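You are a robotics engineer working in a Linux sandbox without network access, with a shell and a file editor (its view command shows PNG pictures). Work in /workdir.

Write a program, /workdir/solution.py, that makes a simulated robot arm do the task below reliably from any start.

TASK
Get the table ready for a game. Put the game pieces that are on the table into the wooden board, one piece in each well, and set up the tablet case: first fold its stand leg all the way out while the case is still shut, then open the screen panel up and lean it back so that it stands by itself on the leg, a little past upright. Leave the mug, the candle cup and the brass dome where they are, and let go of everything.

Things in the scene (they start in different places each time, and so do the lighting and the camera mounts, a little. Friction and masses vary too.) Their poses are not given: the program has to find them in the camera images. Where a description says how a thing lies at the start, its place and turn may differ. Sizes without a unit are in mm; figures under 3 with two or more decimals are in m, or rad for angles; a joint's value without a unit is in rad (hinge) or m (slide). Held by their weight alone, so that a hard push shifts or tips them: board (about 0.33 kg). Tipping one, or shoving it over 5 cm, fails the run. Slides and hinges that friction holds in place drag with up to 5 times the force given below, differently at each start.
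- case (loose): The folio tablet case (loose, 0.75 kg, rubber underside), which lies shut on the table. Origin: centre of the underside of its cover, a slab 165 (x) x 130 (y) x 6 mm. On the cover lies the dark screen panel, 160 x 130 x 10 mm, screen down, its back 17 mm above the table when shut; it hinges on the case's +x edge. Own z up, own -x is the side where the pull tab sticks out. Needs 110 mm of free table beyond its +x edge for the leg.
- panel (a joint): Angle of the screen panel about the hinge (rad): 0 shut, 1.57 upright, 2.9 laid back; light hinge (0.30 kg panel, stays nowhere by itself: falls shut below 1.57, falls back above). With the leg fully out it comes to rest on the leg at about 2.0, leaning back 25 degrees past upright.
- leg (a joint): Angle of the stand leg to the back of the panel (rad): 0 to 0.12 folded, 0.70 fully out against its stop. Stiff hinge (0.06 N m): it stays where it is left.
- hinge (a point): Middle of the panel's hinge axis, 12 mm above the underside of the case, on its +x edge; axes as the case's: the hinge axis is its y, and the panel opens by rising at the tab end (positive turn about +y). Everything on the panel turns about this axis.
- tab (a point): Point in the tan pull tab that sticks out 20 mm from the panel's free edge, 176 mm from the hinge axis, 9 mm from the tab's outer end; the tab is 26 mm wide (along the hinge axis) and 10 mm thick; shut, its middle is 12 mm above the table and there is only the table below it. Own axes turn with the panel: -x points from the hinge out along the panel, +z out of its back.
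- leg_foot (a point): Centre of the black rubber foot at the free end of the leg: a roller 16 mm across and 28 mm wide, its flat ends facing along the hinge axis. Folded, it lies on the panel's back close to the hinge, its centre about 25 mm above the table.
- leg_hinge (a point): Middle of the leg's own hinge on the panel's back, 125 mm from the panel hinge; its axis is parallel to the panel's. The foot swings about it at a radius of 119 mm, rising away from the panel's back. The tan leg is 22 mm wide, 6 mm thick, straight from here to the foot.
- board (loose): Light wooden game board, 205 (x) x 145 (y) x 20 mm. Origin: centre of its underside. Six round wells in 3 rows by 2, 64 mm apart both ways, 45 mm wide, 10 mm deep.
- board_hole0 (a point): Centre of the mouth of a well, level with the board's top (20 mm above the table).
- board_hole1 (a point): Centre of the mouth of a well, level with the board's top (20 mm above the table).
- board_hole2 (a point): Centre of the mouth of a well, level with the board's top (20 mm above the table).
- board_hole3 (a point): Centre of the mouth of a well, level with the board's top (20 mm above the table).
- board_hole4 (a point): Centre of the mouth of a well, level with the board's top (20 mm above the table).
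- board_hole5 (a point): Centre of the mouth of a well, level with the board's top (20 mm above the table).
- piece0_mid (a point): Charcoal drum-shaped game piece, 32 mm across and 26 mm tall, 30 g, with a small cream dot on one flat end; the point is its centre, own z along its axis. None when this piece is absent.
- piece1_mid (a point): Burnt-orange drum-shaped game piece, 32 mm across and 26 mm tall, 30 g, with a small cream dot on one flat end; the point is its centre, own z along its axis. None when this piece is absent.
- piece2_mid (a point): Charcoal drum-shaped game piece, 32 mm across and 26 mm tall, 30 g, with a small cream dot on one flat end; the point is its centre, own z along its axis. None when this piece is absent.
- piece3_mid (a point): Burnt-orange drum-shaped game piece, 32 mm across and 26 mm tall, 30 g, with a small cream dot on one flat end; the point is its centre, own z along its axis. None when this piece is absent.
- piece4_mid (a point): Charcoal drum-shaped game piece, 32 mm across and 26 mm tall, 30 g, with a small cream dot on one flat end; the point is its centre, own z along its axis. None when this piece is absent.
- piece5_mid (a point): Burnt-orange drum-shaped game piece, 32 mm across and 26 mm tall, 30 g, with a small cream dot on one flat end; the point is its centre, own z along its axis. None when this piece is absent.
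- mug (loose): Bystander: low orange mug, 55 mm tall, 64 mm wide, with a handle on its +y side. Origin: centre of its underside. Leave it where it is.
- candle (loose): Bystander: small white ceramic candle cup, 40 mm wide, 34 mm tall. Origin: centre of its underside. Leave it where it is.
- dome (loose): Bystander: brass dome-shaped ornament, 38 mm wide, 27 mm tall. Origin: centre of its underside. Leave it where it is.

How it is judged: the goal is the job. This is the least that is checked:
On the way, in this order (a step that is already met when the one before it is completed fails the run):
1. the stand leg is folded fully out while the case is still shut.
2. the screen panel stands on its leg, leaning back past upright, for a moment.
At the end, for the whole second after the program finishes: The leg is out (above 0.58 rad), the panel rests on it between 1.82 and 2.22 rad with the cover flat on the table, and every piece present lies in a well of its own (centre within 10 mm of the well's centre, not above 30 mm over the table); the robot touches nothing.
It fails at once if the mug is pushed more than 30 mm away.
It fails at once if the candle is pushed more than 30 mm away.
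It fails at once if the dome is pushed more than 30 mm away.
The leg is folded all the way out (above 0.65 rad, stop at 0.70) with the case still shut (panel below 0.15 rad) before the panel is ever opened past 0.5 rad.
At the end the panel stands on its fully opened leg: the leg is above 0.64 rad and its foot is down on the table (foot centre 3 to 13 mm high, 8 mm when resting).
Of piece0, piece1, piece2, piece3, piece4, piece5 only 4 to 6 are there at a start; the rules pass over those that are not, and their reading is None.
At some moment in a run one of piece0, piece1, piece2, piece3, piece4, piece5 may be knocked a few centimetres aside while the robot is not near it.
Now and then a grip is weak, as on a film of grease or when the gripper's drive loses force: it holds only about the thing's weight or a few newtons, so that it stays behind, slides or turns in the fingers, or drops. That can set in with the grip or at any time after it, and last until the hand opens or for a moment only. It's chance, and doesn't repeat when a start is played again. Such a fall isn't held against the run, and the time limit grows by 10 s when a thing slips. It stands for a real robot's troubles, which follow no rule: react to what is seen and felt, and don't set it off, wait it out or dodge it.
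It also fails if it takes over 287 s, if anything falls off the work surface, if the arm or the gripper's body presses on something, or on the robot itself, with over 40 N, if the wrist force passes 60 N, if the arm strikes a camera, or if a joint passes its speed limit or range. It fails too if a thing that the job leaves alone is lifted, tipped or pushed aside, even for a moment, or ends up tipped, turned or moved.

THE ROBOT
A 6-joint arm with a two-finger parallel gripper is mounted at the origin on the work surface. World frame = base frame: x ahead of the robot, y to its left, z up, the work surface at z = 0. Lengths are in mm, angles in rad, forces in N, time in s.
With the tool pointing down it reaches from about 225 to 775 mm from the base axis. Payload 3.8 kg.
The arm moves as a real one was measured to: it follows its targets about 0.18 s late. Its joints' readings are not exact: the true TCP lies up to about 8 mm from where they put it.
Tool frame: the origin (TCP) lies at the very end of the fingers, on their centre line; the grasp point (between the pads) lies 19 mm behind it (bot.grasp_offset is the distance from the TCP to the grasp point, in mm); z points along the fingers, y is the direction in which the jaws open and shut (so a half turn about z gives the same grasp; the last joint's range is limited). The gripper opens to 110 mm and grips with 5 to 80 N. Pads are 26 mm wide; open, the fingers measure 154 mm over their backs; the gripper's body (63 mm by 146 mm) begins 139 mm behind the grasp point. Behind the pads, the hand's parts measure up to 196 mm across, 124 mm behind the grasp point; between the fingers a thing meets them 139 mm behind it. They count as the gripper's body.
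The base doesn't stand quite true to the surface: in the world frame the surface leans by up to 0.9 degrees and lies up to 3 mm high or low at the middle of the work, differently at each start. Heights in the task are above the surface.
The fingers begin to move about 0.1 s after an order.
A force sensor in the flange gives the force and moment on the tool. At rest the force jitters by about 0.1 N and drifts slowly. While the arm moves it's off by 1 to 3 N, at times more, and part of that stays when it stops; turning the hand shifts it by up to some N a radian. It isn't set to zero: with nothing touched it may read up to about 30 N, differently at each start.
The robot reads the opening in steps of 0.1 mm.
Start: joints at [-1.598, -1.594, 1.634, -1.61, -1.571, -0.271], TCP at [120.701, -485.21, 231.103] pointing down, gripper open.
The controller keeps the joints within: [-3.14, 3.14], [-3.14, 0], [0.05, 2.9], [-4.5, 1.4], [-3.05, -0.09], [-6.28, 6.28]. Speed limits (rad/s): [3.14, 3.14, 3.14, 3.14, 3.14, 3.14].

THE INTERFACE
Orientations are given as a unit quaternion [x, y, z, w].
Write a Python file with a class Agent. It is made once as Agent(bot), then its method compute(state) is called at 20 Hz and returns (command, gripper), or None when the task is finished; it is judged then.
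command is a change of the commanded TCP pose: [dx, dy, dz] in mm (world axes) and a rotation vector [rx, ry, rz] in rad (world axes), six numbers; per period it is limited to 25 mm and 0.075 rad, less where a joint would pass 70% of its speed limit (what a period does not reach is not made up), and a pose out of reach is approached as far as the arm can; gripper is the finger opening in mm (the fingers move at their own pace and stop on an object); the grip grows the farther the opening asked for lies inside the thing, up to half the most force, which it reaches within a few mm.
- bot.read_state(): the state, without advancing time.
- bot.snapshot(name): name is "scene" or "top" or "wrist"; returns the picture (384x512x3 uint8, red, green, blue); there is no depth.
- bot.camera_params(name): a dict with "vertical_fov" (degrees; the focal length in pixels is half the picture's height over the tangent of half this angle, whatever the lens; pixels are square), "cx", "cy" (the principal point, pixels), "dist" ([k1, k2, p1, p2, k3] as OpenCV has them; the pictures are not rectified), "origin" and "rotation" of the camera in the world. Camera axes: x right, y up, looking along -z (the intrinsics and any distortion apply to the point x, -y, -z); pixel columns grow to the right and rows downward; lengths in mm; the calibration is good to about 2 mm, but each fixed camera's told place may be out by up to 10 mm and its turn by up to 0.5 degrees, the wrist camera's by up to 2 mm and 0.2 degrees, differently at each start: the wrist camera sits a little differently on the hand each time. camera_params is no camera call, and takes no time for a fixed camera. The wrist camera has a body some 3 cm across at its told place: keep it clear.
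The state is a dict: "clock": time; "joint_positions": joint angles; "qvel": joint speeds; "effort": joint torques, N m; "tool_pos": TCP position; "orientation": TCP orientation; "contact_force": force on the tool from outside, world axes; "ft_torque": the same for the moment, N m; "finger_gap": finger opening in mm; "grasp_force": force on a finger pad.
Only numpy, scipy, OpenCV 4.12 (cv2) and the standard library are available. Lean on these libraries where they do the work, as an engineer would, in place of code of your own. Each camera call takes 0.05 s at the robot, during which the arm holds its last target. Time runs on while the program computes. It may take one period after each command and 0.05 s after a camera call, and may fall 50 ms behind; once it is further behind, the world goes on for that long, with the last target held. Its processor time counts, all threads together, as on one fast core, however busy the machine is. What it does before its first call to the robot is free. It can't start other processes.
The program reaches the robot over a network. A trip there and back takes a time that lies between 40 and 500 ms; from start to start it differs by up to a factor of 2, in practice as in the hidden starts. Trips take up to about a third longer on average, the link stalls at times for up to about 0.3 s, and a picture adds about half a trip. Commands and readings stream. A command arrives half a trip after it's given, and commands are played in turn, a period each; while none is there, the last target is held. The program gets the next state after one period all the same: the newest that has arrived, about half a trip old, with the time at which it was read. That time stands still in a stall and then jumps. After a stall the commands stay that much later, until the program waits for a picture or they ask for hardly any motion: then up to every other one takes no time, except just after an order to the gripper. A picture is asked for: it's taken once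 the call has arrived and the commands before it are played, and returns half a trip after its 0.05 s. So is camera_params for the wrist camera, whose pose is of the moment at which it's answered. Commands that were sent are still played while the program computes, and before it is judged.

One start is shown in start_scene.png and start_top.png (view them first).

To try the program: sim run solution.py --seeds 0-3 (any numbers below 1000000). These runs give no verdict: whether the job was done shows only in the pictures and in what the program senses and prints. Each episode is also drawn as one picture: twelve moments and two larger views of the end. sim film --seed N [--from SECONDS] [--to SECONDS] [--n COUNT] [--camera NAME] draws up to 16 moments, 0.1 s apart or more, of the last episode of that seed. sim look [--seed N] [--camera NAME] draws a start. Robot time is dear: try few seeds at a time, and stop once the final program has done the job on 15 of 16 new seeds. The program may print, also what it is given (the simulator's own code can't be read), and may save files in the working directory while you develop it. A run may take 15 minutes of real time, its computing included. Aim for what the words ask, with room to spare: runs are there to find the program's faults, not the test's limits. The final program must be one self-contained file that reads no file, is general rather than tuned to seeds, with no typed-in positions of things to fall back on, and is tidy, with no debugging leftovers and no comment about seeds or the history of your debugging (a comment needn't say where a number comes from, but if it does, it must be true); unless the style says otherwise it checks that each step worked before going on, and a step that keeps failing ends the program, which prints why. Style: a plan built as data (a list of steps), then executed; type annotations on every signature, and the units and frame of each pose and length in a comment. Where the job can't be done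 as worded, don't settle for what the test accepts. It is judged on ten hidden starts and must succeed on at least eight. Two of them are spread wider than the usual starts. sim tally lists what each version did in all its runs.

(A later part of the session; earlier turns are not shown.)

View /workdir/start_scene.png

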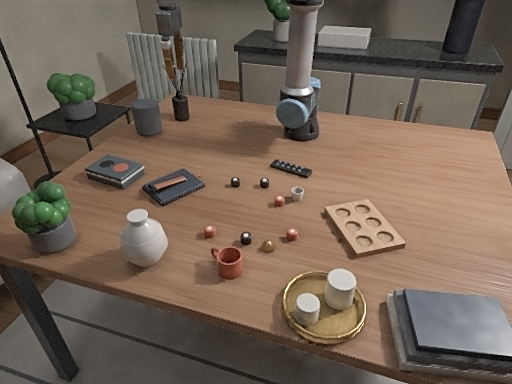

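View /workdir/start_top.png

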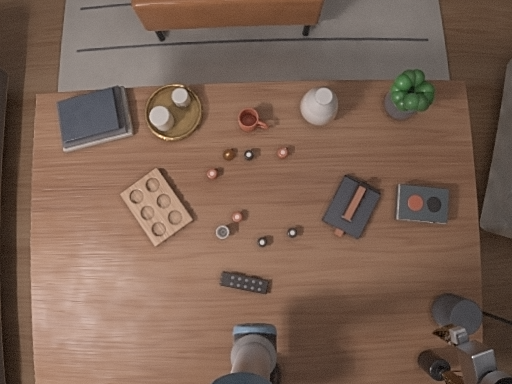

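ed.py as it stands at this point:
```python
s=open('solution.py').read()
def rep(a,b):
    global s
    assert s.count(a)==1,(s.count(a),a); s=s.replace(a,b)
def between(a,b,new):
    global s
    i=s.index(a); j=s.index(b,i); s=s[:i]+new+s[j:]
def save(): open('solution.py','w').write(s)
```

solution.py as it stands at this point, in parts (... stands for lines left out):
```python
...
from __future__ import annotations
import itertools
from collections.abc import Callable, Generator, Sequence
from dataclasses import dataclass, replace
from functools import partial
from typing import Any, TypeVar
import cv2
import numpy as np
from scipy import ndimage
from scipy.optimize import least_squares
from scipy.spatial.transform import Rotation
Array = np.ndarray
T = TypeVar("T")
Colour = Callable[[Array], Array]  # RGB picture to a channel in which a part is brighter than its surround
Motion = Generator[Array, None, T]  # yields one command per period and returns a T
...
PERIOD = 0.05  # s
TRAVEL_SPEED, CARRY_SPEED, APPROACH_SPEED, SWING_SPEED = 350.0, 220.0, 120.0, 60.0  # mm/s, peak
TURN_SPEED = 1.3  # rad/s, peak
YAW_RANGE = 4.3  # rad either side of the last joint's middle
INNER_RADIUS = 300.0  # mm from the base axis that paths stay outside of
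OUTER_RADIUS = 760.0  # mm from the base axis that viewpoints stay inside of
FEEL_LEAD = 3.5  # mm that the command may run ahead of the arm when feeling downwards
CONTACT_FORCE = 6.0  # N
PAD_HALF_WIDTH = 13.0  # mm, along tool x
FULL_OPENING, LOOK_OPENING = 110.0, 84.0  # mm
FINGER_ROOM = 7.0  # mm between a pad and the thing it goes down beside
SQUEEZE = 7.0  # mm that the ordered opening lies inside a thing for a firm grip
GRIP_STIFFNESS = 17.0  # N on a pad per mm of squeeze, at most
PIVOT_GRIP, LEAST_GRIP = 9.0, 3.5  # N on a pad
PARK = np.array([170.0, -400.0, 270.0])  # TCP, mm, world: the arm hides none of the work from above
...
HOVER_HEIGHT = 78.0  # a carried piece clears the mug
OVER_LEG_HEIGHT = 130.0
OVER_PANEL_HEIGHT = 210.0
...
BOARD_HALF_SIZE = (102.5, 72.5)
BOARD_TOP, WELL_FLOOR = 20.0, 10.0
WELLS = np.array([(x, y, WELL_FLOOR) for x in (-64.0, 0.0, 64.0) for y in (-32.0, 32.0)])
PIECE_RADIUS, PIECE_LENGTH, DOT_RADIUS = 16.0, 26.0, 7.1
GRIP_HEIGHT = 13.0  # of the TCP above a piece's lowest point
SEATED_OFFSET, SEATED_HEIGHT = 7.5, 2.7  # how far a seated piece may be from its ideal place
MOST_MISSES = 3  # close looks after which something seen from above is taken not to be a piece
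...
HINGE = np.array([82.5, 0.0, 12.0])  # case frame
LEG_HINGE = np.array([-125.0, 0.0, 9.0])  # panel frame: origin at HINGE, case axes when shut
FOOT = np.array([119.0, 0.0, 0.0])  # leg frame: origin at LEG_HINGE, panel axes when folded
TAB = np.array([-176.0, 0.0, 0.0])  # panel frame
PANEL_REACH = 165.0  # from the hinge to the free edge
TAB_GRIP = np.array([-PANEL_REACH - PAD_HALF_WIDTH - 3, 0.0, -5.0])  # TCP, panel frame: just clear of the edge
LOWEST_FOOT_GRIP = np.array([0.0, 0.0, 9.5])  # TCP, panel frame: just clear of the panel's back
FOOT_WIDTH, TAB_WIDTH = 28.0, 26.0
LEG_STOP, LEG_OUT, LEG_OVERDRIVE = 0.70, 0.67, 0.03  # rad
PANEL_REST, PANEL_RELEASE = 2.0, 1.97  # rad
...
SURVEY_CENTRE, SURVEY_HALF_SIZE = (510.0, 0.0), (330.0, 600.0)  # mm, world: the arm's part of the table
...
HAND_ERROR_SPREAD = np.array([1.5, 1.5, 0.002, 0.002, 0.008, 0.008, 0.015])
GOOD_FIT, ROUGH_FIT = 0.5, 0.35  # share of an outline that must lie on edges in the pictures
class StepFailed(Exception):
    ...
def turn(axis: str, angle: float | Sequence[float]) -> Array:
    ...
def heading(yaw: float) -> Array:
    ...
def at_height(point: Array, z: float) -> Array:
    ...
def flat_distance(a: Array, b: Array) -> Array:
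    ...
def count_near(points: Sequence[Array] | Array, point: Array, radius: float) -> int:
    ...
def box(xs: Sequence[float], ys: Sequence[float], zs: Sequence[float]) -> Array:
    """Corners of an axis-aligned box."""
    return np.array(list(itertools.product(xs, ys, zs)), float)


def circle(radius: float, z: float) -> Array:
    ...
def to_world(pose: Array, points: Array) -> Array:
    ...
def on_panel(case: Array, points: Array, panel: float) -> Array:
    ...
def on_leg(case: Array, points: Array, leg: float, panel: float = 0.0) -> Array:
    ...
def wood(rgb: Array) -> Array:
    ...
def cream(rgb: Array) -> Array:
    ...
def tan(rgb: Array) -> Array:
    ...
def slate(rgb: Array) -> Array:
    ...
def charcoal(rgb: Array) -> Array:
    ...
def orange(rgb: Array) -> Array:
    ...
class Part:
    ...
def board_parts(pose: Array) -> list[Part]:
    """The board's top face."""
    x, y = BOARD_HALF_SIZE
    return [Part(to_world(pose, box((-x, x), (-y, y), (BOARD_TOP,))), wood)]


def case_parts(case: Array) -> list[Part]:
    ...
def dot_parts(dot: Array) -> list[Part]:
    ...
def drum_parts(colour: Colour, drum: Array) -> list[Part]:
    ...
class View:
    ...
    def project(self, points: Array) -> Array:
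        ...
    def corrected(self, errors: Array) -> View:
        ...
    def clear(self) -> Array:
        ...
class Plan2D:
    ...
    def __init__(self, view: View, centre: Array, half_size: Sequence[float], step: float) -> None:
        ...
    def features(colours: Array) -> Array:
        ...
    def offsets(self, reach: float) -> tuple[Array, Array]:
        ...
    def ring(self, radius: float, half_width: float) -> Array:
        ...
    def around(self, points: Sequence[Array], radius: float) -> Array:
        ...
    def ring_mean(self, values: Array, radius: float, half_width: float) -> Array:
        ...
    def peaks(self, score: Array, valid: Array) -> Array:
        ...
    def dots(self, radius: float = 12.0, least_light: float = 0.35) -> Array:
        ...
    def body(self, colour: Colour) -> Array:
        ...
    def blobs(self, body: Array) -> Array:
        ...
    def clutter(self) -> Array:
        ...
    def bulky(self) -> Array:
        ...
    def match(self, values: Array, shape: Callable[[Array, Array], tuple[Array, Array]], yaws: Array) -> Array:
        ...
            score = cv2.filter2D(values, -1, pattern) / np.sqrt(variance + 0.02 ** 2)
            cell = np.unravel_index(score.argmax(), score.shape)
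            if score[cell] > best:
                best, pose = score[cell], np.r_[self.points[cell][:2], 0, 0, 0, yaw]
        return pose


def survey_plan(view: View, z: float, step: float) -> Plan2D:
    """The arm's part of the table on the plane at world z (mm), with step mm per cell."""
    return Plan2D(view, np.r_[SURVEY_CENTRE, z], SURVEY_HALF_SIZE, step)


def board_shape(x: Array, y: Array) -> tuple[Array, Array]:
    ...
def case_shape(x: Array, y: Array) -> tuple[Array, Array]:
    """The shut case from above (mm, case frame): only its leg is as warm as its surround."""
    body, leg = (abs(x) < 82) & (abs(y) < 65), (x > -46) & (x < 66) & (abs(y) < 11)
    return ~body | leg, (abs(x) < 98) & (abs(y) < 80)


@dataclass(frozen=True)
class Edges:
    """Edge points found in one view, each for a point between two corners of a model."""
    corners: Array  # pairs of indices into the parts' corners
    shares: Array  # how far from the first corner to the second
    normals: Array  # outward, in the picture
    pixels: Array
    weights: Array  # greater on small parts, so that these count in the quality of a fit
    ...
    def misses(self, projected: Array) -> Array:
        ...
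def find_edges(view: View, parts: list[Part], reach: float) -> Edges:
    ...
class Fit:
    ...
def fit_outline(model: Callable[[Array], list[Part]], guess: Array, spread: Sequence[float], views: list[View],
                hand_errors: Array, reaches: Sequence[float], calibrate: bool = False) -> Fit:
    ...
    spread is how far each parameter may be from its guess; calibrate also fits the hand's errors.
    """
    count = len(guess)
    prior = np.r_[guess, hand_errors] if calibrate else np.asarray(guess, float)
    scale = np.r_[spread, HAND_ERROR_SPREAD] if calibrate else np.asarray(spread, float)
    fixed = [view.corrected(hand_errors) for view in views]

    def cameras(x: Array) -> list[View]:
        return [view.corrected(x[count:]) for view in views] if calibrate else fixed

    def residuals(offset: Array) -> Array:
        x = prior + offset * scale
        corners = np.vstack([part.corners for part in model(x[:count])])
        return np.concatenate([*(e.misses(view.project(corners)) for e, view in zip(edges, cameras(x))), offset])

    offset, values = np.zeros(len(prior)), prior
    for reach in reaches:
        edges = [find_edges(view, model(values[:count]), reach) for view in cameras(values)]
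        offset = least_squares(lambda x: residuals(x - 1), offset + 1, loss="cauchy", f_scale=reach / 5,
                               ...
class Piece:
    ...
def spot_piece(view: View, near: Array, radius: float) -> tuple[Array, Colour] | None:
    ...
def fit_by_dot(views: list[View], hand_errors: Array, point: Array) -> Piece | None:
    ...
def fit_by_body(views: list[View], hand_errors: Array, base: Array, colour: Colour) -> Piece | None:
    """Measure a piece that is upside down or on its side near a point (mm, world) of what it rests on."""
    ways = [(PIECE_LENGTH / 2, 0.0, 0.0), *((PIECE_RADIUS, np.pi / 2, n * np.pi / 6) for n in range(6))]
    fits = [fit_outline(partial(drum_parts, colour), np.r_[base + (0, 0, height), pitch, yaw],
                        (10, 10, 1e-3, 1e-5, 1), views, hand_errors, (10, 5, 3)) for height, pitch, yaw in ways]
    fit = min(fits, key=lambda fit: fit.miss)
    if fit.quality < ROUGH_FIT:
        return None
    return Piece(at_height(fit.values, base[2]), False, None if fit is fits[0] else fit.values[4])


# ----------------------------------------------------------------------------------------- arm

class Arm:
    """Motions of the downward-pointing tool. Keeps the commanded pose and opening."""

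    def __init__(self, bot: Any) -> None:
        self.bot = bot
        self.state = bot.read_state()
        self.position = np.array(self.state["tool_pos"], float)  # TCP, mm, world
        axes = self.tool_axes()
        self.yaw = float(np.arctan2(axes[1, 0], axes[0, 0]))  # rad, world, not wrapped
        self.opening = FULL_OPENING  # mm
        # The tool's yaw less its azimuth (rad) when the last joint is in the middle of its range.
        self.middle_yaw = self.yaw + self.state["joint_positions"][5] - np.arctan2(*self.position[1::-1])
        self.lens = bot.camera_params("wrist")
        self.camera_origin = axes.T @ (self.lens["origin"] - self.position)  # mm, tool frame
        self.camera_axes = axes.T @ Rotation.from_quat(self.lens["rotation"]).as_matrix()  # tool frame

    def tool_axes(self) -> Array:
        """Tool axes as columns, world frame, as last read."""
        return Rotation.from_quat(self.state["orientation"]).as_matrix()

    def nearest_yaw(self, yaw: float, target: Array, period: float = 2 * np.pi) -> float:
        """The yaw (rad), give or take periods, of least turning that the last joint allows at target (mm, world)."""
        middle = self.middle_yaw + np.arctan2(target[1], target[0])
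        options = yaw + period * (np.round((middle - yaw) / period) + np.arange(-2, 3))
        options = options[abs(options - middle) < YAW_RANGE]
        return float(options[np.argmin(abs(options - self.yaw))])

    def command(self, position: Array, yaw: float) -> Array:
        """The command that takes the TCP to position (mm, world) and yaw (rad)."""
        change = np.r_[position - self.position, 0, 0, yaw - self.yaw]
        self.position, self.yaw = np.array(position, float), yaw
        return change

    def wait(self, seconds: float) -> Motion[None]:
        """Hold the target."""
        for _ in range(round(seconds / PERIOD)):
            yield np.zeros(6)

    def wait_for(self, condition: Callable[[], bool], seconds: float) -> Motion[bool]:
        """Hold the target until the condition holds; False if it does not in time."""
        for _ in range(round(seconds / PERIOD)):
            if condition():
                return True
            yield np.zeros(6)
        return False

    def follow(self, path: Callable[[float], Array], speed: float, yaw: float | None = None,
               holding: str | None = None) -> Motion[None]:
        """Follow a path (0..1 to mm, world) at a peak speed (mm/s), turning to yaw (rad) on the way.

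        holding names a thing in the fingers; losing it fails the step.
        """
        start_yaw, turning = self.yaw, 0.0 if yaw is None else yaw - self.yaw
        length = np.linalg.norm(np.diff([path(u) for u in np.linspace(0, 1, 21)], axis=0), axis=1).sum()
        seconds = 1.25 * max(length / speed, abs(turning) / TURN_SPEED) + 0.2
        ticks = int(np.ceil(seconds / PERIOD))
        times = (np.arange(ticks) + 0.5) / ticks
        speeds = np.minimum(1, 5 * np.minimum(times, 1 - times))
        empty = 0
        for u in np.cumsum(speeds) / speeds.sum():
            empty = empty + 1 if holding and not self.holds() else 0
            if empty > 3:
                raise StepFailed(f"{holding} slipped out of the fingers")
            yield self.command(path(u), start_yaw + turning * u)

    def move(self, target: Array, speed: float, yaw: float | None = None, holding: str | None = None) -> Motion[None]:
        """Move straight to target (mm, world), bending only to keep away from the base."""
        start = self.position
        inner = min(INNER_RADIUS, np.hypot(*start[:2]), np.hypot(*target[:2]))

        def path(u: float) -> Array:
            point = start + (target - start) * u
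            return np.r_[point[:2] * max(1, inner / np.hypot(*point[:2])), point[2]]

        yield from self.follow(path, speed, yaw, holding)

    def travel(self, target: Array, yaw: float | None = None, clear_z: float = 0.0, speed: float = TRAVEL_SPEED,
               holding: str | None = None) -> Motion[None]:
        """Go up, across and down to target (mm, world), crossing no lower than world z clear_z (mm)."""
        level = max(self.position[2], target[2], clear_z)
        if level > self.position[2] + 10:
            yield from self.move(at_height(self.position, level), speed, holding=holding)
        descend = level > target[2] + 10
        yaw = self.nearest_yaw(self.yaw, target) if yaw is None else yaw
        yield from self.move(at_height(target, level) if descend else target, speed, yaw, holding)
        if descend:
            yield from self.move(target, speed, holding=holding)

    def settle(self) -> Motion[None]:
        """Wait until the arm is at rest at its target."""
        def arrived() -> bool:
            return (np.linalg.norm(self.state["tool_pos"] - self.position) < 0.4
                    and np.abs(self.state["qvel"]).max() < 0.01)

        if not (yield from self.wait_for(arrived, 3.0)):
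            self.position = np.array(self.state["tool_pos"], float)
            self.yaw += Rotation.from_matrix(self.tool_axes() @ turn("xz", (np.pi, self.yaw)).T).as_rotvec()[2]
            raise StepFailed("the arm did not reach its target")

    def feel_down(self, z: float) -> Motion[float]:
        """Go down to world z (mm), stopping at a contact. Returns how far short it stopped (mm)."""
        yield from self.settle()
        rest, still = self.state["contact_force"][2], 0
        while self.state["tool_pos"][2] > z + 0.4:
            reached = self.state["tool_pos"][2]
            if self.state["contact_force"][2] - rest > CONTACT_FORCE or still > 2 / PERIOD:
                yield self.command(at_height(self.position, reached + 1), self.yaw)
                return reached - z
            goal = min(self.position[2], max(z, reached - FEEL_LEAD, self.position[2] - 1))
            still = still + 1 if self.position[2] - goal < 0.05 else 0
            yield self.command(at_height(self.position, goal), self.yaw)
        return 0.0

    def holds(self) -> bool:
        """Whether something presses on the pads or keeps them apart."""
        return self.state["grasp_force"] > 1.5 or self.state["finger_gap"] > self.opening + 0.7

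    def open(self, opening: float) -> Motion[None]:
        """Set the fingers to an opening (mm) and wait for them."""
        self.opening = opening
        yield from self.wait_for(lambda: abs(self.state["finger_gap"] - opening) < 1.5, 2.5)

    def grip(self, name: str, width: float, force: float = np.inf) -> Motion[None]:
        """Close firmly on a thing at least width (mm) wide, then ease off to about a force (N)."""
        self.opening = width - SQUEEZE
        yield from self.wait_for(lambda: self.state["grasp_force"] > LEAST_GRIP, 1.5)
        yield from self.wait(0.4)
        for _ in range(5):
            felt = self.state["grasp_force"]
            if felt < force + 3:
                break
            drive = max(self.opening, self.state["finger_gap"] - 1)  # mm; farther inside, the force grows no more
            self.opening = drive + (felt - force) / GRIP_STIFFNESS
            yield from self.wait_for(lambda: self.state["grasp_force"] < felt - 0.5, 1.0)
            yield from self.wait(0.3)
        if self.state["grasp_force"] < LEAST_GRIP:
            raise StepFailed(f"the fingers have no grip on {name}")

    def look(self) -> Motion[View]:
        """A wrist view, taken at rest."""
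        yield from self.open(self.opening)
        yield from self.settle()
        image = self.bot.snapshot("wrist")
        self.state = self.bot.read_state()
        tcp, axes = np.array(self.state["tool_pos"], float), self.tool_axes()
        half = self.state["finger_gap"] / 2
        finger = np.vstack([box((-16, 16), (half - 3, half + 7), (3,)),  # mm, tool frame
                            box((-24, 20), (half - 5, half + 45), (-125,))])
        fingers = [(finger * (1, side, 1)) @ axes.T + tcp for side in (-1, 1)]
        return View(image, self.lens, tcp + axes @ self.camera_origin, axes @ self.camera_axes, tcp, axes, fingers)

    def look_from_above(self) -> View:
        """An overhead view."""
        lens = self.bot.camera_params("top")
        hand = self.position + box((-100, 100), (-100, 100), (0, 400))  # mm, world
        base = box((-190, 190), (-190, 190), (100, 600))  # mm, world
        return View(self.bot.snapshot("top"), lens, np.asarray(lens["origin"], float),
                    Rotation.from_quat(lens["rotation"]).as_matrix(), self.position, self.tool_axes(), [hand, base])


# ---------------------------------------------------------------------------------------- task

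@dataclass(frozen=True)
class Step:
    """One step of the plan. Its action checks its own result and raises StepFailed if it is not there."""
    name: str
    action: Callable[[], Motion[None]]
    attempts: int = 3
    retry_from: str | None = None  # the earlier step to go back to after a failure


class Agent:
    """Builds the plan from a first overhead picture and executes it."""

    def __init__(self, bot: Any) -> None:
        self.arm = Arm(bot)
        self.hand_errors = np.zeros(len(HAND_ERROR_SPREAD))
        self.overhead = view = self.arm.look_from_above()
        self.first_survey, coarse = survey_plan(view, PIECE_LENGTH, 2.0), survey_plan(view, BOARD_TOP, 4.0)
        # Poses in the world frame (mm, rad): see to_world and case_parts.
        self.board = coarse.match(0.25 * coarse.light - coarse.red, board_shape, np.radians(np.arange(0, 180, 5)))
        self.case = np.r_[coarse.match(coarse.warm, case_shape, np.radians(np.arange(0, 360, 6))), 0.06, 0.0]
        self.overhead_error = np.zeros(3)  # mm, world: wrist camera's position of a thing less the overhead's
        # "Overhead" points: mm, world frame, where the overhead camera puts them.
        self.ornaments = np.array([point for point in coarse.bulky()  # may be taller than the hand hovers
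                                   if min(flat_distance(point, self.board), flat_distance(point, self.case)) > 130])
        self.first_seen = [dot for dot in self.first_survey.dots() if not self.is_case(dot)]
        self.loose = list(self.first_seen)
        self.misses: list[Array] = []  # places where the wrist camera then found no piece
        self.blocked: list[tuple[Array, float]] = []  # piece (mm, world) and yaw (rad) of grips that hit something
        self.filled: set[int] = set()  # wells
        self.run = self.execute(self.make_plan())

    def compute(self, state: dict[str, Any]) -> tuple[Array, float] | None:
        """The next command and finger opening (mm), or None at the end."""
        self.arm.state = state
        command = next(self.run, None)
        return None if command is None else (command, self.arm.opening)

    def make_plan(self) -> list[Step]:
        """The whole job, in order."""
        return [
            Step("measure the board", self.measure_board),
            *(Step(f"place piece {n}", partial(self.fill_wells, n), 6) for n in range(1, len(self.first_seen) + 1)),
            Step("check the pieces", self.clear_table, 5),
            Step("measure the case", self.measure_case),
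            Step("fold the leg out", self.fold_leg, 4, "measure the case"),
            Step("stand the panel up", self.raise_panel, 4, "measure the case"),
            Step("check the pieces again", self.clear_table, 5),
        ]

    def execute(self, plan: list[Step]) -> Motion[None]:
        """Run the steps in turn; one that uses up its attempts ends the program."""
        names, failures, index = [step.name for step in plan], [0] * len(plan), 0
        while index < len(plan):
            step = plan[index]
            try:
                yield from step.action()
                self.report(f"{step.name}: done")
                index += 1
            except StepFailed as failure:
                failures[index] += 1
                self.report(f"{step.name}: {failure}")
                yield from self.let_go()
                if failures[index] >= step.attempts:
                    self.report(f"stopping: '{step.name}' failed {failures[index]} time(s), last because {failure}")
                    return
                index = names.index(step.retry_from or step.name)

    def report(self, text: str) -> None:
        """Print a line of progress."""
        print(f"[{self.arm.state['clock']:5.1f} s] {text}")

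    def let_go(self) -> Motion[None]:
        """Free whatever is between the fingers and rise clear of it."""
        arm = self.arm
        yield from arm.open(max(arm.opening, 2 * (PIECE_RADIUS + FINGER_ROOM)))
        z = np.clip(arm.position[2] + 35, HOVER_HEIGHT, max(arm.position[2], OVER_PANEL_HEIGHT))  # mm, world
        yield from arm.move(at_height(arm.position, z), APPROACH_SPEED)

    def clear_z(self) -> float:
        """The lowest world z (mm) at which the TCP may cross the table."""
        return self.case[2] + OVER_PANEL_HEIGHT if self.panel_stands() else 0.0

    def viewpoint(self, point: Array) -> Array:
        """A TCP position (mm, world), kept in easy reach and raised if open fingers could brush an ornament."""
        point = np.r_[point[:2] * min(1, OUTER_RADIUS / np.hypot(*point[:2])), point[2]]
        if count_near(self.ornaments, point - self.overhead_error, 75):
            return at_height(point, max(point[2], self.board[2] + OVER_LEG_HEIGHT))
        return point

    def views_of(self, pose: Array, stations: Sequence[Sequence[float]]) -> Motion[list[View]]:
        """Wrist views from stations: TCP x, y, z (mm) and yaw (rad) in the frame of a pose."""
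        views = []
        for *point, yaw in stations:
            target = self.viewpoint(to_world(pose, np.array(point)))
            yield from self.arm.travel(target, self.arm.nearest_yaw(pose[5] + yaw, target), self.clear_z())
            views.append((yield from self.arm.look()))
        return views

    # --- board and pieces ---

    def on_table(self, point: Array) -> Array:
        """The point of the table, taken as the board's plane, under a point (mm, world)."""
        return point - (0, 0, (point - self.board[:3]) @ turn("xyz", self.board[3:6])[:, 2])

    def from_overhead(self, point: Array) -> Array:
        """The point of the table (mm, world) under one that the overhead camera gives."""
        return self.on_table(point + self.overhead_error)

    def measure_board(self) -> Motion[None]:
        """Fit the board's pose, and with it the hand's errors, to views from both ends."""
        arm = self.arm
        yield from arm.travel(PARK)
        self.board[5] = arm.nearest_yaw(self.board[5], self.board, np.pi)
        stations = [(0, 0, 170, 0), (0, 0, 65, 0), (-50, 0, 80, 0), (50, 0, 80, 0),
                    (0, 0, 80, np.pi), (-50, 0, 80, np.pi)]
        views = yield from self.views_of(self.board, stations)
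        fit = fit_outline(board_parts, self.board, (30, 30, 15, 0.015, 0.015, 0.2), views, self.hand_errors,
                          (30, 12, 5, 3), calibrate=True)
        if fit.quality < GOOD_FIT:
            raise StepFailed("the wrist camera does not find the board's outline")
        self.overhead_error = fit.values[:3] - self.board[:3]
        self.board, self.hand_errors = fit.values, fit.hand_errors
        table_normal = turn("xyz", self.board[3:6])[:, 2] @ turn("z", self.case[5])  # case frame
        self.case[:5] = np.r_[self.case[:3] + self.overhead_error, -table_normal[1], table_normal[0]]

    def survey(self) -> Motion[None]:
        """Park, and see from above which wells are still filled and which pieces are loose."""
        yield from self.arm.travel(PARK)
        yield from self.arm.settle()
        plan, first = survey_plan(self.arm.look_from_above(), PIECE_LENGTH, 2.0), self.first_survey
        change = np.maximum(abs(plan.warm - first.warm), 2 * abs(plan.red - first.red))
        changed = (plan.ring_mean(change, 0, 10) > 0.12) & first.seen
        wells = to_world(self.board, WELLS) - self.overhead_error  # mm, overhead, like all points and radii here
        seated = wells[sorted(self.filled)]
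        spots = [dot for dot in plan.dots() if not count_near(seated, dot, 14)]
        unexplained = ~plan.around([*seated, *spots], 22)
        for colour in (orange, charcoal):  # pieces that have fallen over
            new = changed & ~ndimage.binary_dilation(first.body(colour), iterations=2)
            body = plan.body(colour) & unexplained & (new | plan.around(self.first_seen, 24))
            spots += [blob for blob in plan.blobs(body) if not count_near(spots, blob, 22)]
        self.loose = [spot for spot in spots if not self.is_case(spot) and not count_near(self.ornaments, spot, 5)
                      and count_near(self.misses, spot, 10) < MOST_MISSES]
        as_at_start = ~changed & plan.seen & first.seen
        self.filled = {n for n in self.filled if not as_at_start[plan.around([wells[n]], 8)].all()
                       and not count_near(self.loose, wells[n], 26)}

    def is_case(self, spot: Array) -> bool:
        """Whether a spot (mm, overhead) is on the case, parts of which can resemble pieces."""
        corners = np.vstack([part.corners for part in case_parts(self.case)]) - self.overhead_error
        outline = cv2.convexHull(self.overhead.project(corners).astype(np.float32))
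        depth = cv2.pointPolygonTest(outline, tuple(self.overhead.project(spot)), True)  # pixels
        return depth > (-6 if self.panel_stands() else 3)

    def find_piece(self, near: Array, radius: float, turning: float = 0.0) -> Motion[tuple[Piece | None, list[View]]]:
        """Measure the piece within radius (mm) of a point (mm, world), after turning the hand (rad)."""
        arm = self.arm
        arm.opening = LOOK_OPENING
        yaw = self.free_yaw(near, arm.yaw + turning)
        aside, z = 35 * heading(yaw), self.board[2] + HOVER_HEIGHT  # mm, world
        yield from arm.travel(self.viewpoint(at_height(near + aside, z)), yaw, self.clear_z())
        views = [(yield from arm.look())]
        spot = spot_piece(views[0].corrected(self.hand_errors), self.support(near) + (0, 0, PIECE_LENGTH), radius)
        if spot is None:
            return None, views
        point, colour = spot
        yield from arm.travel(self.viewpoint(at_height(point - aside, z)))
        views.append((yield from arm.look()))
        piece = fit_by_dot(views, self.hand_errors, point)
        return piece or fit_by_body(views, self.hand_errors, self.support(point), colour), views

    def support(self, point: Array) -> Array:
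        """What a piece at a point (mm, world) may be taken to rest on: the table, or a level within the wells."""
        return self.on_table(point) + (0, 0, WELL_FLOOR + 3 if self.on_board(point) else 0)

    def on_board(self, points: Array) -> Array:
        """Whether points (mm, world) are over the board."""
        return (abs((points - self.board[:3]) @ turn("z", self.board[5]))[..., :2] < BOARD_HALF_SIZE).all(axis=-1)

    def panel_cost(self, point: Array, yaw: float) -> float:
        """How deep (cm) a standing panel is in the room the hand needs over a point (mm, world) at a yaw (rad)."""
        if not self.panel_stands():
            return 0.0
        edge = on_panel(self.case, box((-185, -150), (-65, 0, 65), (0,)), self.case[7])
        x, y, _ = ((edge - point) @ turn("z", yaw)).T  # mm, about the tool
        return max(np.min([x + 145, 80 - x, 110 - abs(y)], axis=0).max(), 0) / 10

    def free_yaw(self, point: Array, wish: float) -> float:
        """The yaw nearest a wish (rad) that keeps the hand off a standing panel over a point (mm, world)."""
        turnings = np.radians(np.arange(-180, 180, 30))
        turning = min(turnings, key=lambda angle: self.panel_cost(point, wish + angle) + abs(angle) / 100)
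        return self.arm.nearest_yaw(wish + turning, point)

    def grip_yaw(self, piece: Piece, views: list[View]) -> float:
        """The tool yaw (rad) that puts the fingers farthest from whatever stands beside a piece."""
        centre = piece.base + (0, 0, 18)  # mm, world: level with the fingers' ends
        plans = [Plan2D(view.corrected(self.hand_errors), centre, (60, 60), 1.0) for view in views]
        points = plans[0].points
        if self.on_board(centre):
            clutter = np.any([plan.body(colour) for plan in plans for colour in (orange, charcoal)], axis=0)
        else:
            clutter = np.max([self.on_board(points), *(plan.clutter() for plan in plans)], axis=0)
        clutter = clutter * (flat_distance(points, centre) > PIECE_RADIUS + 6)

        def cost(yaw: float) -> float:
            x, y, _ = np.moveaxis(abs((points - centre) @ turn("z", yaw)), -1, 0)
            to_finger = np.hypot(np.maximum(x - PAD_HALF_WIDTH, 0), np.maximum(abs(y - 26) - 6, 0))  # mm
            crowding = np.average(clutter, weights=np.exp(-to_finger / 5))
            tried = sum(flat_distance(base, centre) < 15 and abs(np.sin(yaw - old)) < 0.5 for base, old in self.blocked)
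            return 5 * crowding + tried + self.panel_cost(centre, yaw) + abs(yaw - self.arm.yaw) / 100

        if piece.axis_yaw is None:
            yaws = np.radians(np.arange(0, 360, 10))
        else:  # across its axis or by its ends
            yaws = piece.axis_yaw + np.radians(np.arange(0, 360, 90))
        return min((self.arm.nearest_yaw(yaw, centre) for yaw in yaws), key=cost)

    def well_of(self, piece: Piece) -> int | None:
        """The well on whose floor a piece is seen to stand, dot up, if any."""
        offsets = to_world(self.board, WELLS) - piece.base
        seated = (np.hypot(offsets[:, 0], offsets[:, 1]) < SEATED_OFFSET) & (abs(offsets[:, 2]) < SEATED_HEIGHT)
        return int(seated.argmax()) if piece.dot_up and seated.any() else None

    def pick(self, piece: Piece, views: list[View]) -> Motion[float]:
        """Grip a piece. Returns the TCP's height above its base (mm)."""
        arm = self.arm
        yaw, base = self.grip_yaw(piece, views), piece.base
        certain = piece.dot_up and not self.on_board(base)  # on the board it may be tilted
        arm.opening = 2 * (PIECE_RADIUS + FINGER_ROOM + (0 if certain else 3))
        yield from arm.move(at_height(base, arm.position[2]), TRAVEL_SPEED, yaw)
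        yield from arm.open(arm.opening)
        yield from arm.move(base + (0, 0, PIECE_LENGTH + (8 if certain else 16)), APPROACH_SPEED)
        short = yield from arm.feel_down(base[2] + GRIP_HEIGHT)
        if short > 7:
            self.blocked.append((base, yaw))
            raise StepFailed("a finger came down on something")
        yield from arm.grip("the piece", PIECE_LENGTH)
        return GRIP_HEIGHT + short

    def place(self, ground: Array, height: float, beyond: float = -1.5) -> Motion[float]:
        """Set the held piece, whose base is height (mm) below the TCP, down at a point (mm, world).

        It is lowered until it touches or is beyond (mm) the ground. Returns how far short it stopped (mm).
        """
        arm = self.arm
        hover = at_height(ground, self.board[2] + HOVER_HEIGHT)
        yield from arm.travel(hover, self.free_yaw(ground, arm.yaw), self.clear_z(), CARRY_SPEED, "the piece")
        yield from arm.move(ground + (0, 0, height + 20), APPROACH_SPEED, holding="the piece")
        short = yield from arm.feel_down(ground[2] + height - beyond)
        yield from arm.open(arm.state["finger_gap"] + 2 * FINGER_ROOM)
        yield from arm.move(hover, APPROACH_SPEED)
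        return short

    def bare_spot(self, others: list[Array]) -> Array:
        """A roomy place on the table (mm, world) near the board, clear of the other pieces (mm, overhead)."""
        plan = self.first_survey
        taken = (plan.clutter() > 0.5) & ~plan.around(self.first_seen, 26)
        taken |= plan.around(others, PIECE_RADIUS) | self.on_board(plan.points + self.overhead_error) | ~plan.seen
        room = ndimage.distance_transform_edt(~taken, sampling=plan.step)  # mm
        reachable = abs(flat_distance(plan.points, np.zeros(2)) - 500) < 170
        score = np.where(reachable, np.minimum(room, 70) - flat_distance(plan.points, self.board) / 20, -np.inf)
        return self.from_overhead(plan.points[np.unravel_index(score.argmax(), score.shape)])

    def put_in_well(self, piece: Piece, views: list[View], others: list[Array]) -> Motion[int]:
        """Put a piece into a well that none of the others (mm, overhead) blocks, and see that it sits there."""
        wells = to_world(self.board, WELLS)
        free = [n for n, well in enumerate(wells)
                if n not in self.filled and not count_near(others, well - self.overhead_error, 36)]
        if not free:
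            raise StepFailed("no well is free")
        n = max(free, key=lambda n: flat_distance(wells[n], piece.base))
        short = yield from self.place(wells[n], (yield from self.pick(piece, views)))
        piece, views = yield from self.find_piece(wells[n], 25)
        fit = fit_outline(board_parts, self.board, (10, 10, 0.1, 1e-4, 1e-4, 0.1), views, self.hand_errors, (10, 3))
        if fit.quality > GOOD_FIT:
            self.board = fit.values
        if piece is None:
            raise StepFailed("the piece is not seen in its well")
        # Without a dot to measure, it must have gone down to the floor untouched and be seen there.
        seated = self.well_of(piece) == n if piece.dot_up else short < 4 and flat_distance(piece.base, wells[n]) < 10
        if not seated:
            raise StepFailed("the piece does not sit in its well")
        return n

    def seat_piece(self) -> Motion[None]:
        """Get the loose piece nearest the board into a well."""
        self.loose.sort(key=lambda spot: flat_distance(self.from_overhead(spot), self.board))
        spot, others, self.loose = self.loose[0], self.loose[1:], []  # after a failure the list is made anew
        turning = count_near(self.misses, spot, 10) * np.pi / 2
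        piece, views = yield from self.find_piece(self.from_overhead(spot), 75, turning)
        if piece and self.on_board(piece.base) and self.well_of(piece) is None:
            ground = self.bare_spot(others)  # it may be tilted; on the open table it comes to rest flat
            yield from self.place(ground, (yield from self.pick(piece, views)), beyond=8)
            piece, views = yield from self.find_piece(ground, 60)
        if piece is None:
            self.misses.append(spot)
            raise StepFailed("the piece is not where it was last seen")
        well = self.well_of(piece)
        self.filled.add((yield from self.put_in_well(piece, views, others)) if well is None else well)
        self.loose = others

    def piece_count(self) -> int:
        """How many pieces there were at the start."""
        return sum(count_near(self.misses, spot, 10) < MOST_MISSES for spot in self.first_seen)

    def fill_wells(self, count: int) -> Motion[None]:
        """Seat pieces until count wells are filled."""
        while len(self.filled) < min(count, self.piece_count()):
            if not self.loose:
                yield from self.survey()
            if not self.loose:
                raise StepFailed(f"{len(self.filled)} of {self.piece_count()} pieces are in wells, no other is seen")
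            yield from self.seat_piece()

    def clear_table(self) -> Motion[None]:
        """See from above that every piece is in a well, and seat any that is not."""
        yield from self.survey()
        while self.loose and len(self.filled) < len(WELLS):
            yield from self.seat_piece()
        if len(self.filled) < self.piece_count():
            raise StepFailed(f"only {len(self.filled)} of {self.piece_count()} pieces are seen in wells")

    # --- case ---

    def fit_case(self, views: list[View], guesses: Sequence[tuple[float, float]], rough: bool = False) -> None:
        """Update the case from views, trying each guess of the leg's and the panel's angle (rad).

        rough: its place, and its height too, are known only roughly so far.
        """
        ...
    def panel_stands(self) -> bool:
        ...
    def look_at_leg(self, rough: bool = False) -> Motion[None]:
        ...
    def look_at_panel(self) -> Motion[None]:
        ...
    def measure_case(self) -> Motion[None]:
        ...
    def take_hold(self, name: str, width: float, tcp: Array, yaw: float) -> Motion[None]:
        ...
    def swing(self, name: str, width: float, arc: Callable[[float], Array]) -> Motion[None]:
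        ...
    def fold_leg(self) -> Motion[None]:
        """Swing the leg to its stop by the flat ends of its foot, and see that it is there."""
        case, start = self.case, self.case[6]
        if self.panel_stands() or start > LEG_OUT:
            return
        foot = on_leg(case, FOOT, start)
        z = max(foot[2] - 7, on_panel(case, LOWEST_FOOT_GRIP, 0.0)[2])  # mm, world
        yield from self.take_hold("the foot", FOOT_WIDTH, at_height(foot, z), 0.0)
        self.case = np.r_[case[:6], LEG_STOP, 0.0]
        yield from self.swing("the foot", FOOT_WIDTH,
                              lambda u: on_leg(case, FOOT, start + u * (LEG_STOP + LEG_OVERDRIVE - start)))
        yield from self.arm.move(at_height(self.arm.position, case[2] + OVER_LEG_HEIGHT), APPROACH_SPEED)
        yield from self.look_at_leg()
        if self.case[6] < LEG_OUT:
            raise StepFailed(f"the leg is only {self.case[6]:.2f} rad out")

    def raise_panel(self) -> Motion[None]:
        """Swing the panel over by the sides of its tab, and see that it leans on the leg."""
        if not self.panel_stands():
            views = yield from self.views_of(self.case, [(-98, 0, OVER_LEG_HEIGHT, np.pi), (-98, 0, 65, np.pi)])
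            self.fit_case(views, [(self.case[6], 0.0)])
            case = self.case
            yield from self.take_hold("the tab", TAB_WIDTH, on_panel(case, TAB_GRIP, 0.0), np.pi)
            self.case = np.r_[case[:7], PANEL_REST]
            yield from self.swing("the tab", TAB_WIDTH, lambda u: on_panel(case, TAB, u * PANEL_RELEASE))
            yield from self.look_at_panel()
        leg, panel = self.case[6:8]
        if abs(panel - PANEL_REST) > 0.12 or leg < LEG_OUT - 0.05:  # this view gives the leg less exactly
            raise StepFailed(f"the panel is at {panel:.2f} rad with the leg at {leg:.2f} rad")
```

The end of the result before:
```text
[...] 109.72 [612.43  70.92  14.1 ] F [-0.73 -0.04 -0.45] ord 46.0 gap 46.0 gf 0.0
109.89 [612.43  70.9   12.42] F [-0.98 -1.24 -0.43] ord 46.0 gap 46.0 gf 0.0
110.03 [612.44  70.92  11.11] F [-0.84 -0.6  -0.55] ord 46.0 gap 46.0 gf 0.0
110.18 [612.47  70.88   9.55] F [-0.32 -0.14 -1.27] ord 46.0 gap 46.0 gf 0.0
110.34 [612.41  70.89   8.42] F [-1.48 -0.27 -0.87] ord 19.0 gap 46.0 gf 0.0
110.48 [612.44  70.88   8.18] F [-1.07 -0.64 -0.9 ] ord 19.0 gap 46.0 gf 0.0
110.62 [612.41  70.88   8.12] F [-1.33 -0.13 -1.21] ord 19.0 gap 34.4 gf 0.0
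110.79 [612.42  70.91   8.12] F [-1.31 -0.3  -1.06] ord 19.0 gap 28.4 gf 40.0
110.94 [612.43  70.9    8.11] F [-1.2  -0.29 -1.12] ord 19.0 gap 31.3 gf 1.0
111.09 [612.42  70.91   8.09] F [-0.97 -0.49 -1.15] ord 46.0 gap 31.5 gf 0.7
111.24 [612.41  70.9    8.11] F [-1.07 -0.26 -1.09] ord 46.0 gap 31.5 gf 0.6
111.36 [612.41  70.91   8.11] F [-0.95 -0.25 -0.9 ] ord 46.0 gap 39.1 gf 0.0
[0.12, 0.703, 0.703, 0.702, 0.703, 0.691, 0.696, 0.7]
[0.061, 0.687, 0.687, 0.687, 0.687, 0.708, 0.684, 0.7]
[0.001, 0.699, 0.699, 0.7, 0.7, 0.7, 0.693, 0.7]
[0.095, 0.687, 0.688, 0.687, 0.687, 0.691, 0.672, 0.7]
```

```bash
cd /workdir; python3 - <<'E'
import ed,re
from ed import *
between('''    def grip(self''','''    def look(''','''    def squeeze(self, width: float, force: float) -> Motion[None]:
        """Close firmly on a thing at least width (mm) wide, then ease off to about a force (N)."""
        self.opening = width - SQUEEZE
        yield from self.wait_for(lambda: self.state["grasp_force"] > LEAST_GRIP, 1.5)
        yield from self.wait(0.4)
        for _ in range(5):
            felt = self.state["grasp_force"]
            if felt < force + 3:
                break
            drive = max(self.opening, self.state["finger_gap"] - 1)  # mm; farther inside, the force grows no more
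            self.opening = drive + (felt - force) / GRIP_STIFFNESS
            yield from self.wait_for(lambda: self.state["grasp_force"] < felt - 0.5, 1.0)
            yield from self.wait(0.3)

    def grip(self, name: str, width: float, force: float = np.inf) -> Motion[None]:
        """Grip a thing at least width (mm) wide with up to a force (N); grip anew if it feels weak."""
        wide = self.opening
        for _ in range(2):
            yield from self.squeeze(width, force)
            if self.state["grasp_force"] >= LEAST_GRIP:
                return
            self.report(f"the grip on {name} is weak")
            yield from self.open(wide)
        raise StepFailed(f"the fingers have no grip on {name}")

''')
between('''    def report(self''','''    def let_go(''','')
ed.s=re.sub(r'self\.report\(f"(\{step|stopping)',r'self.arm.report(f"\1',ed.s)
rep('''    def tool_axes(self)''','''    def report(self, text: str) -> None:
        """Print a line of progress."""
        print(f"[{self.state['clock']:5.1f} s] {text}")

    def tool_axes(self)''')
rep('''f"stopping: '{step.name}' failed {failures[index]} time(s), last because {failure}"''','''f"stopping: '{step.name}' failed {failures[index]} times, last because {failure}"''')
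rep('''        if self.case[6] < LEG_OUT:
            raise StepFailed(f"the leg is only {self.case[6]:.2f} rad out")
''','''        self.arm.report(f"the leg is at {self.case[6]:.2f} rad")
        if self.case[6] < LEG_OUT:
            raise StepFailed("the leg is not fully out")
''')
rep('''        leg, panel = self.case[6:8]
        if abs(panel''','''        leg, panel = self.case[6:8]
        self.arm.report(f"the panel is at {panel:.2f} rad, the leg at {leg:.2f} rad")
        if abs(panel''')
rep('''raise StepFailed(f"the panel is at {panel:.2f} rad with the leg at {leg:.2f} rad")''','''raise StepFailed("the panel does not stand on its open leg")''')
rep('''        offset = least_squares(''','''        # Shifted by one, as least_squares sizes its first step by the length of the start vector.
        offset = least_squares(''')
rep('''    def cameras(x: Array) -> list[View]:
''','''    def cameras(x: Array) -> list[View]:
        """The views, corrected as the parameters x have it."""
''')
rep('''    def residuals(offset: Array) -> Array:
''','''    def residuals(offset: Array) -> Array:
        """Misses (pixels), then the parameters' offsets from their guesses (in spreads)."""
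''')
rep("the case. case: its pose".capitalize(),"The case (sizes in mm, each in its part's frame). case: its pose")
rep('''"""The board's top face."""''','''"""The board's top face, given its pose (mm, rad, world)."""''')
rep('''"""Corners of an axis-aligned box."""''','''"""Corners (mm) of an axis-aligned box."""''')
rep("    pixels: Array\n","    pixels: Array  # column, row\n")
rep('''        stations = [(0, 0, 170, 0), (0, 0, 65, 0), (-50, 0, 80, 0), (50, 0, 80, 0),
''','''        stations = [(0, 0, 170, 0), (0, 0, 65, 0), (-50, 0, 80, 0), (50, 0, 80, 0),  # mm and rad, board frame
''')
rep("    # --- case ---\n","    # --- case; its viewing stations are in mm and rad in the case frame ---\n")
rep("    # --- board and pieces ---\n","    # --- board and pieces; offsets and radii are in mm, along the world's axes ---\n")
rep("# the earlier step to go back","# the earlier step to go back")
s=ed.s.replace("Plan2D","Grid").replace("survey_plan","survey_grid")
a=s.index("    def make_plan("); b=s.index("    def let_go(")
f=lambda t: re.sub(r'\bplans\b','grids',re.sub(r'(?<!the )\bplan\b','grid',t))
s=f(s[:a])+s[a:b]+f(s[b:])
ed.s=s; save()
E
grep -n "plan" solution.py; awk 'length>120{print FNR": "length}' solution.py
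python3 - <<'E'
import ast
t=ast.parse(open('/workdir/solution.py').read())
for n in ast.walk(t):
    if isinstance(n,ast.FunctionDef) and (n.returns is None or any(a.annotation is None and a.arg!='self' for a in n.args.args)): print('untyped',n.name)
src=open('/workdir/solution.py').read()
import re
for name in re.findall(r'\b[A-Z][A-Z_]{3,}\b',src)+[n.name for n in ast.walk(t) if isinstance(n,ast.FunctionDef)]:
    if len(re.findall(r'\b%s\b'%name,src))<2: print('unused',name)
E
sim run solution.py --seeds 200-203 | grep -v "place piece .: done"
```

```text
244:    """A view resampled onto a level plane, as log colours relative to the table's."""
247:        """centre: mm, world, on the plane; half_size: mm along world x and y; step: mm per cell."""
338:    """The arm's part of the table on the plane at world z (mm), with step mm per cell."""
666:    """One step of the plan. Its action checks its own result and raises StepFailed if it is not there."""
674:    """Builds the plan from a first overhead picture and executes it."""
693:        self.run = self.execute(self.make_plan())
701:    def make_plan(self) -> list[Step]:
713:    def execute(self, plan: list[Step]) -> Motion[None]:
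715:        names, failures, index = [step.name for step in plan], [0] * len(plan), 0
716:        while index < len(plan):
717:            step = plan[index]
761:        """The point of the table, taken as the board's plane, under a point (mm, world)."""
unused INTER_NEAREST
unused INTER_CUBIC
unused MORPH_OPEN
unused compute
seed 200: ran (151.59 s, 2.43 s of it while the program computed)
  peaks (forces smoothed over 0.04 s; joint_speed as a share of its limit): {'wrist_N': 5.55, 'joint_speed': 0.45}
  printed:
    [ 14.4 s] measure the board: done
    [ 99.7 s] check the pieces: done
    [107.2 s] measure the case: done
    [121.7 s] the leg is at 0.69 rad
    [121.7 s] fold the leg out: done
    [146.0 s] the panel is at 2.01 rad, the leg at 0.71 rad
    [146.0 s] stand the panel up: done
    [149.8 s] check the pieces again: done
seed 201: ran (172.08 s, 2.3 s of it while the program computed)
  peaks (forces smoothed over 0.04 s; joint_speed as a share of its limit): {'wrist_N': 4.75, 'joint_speed': 0.4}
  printed:
    [ 14.2 s] measure the board: done
    [119.8 s] check the pieces: done
    [127.3 s] measure the case: done
    [141.8 s] the leg is at 0.70 rad
    [141.8 s] fold the leg out: done
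    [166.2 s] the panel is at 2.01 rad, the leg at 0.69 rad
    [166.2 s] stand the panel up: done
    [170.3 s] check the pieces again: done
seed 202: ran (136.84 s, 2.18 s of it while the program computed)
  peaks (forces smoothed over 0.04 s; joint_speed as a share of its limit): {'wrist_N': 5.04, 'joint_speed': 0.4}
  printed:
    [ 14.9 s] measure the board: done
    [ 88.2 s] check the pieces: done
    [ 96.0 s] measure the case: done
    [108.4 s] the leg is at 0.70 rad
    [108.4 s] fold the leg out: done
    [130.6 s] the panel is at 2.01 rad, the leg at 0.69 rad
    [130.6 s] stand the panel up: done
    [135.1 s] check the pieces again: done
seed 203: ran (170.27 s, 2.74 s of it while the program computed)
  peaks (forces smoothed over 0.04 s; joint_speed as a share of its limit): {'wrist_N': 4.82, 'joint_speed': 0.42}
  printed:
    [ 15.2 s] measure the board: done
    [ 40.7 s] place piece 2: the piece slipped out of the fingers
    [118.5 s] check the pieces: done
    [125.7 s] measure the case: done
    [140.2 s] the leg is at 0.70 rad
    [140.2 s] fold the leg out: done
    [164.5 s] the panel is at 2.01 rad, the leg at 0.74 rad
    [164.5 s] stand the panel up: done
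    [168.5 s] check the pieces again: done
seed 200 drawn, picture: /workdir/pics/film_26_200.png
seed 201 drawn, picture: /workdir/pics/film_26_201.png
seed 202 drawn, picture: /workdir/pics/film_26_202.png
seed 203 drawn, picture: /workdir/pics/film_26_203.png
4 run
```

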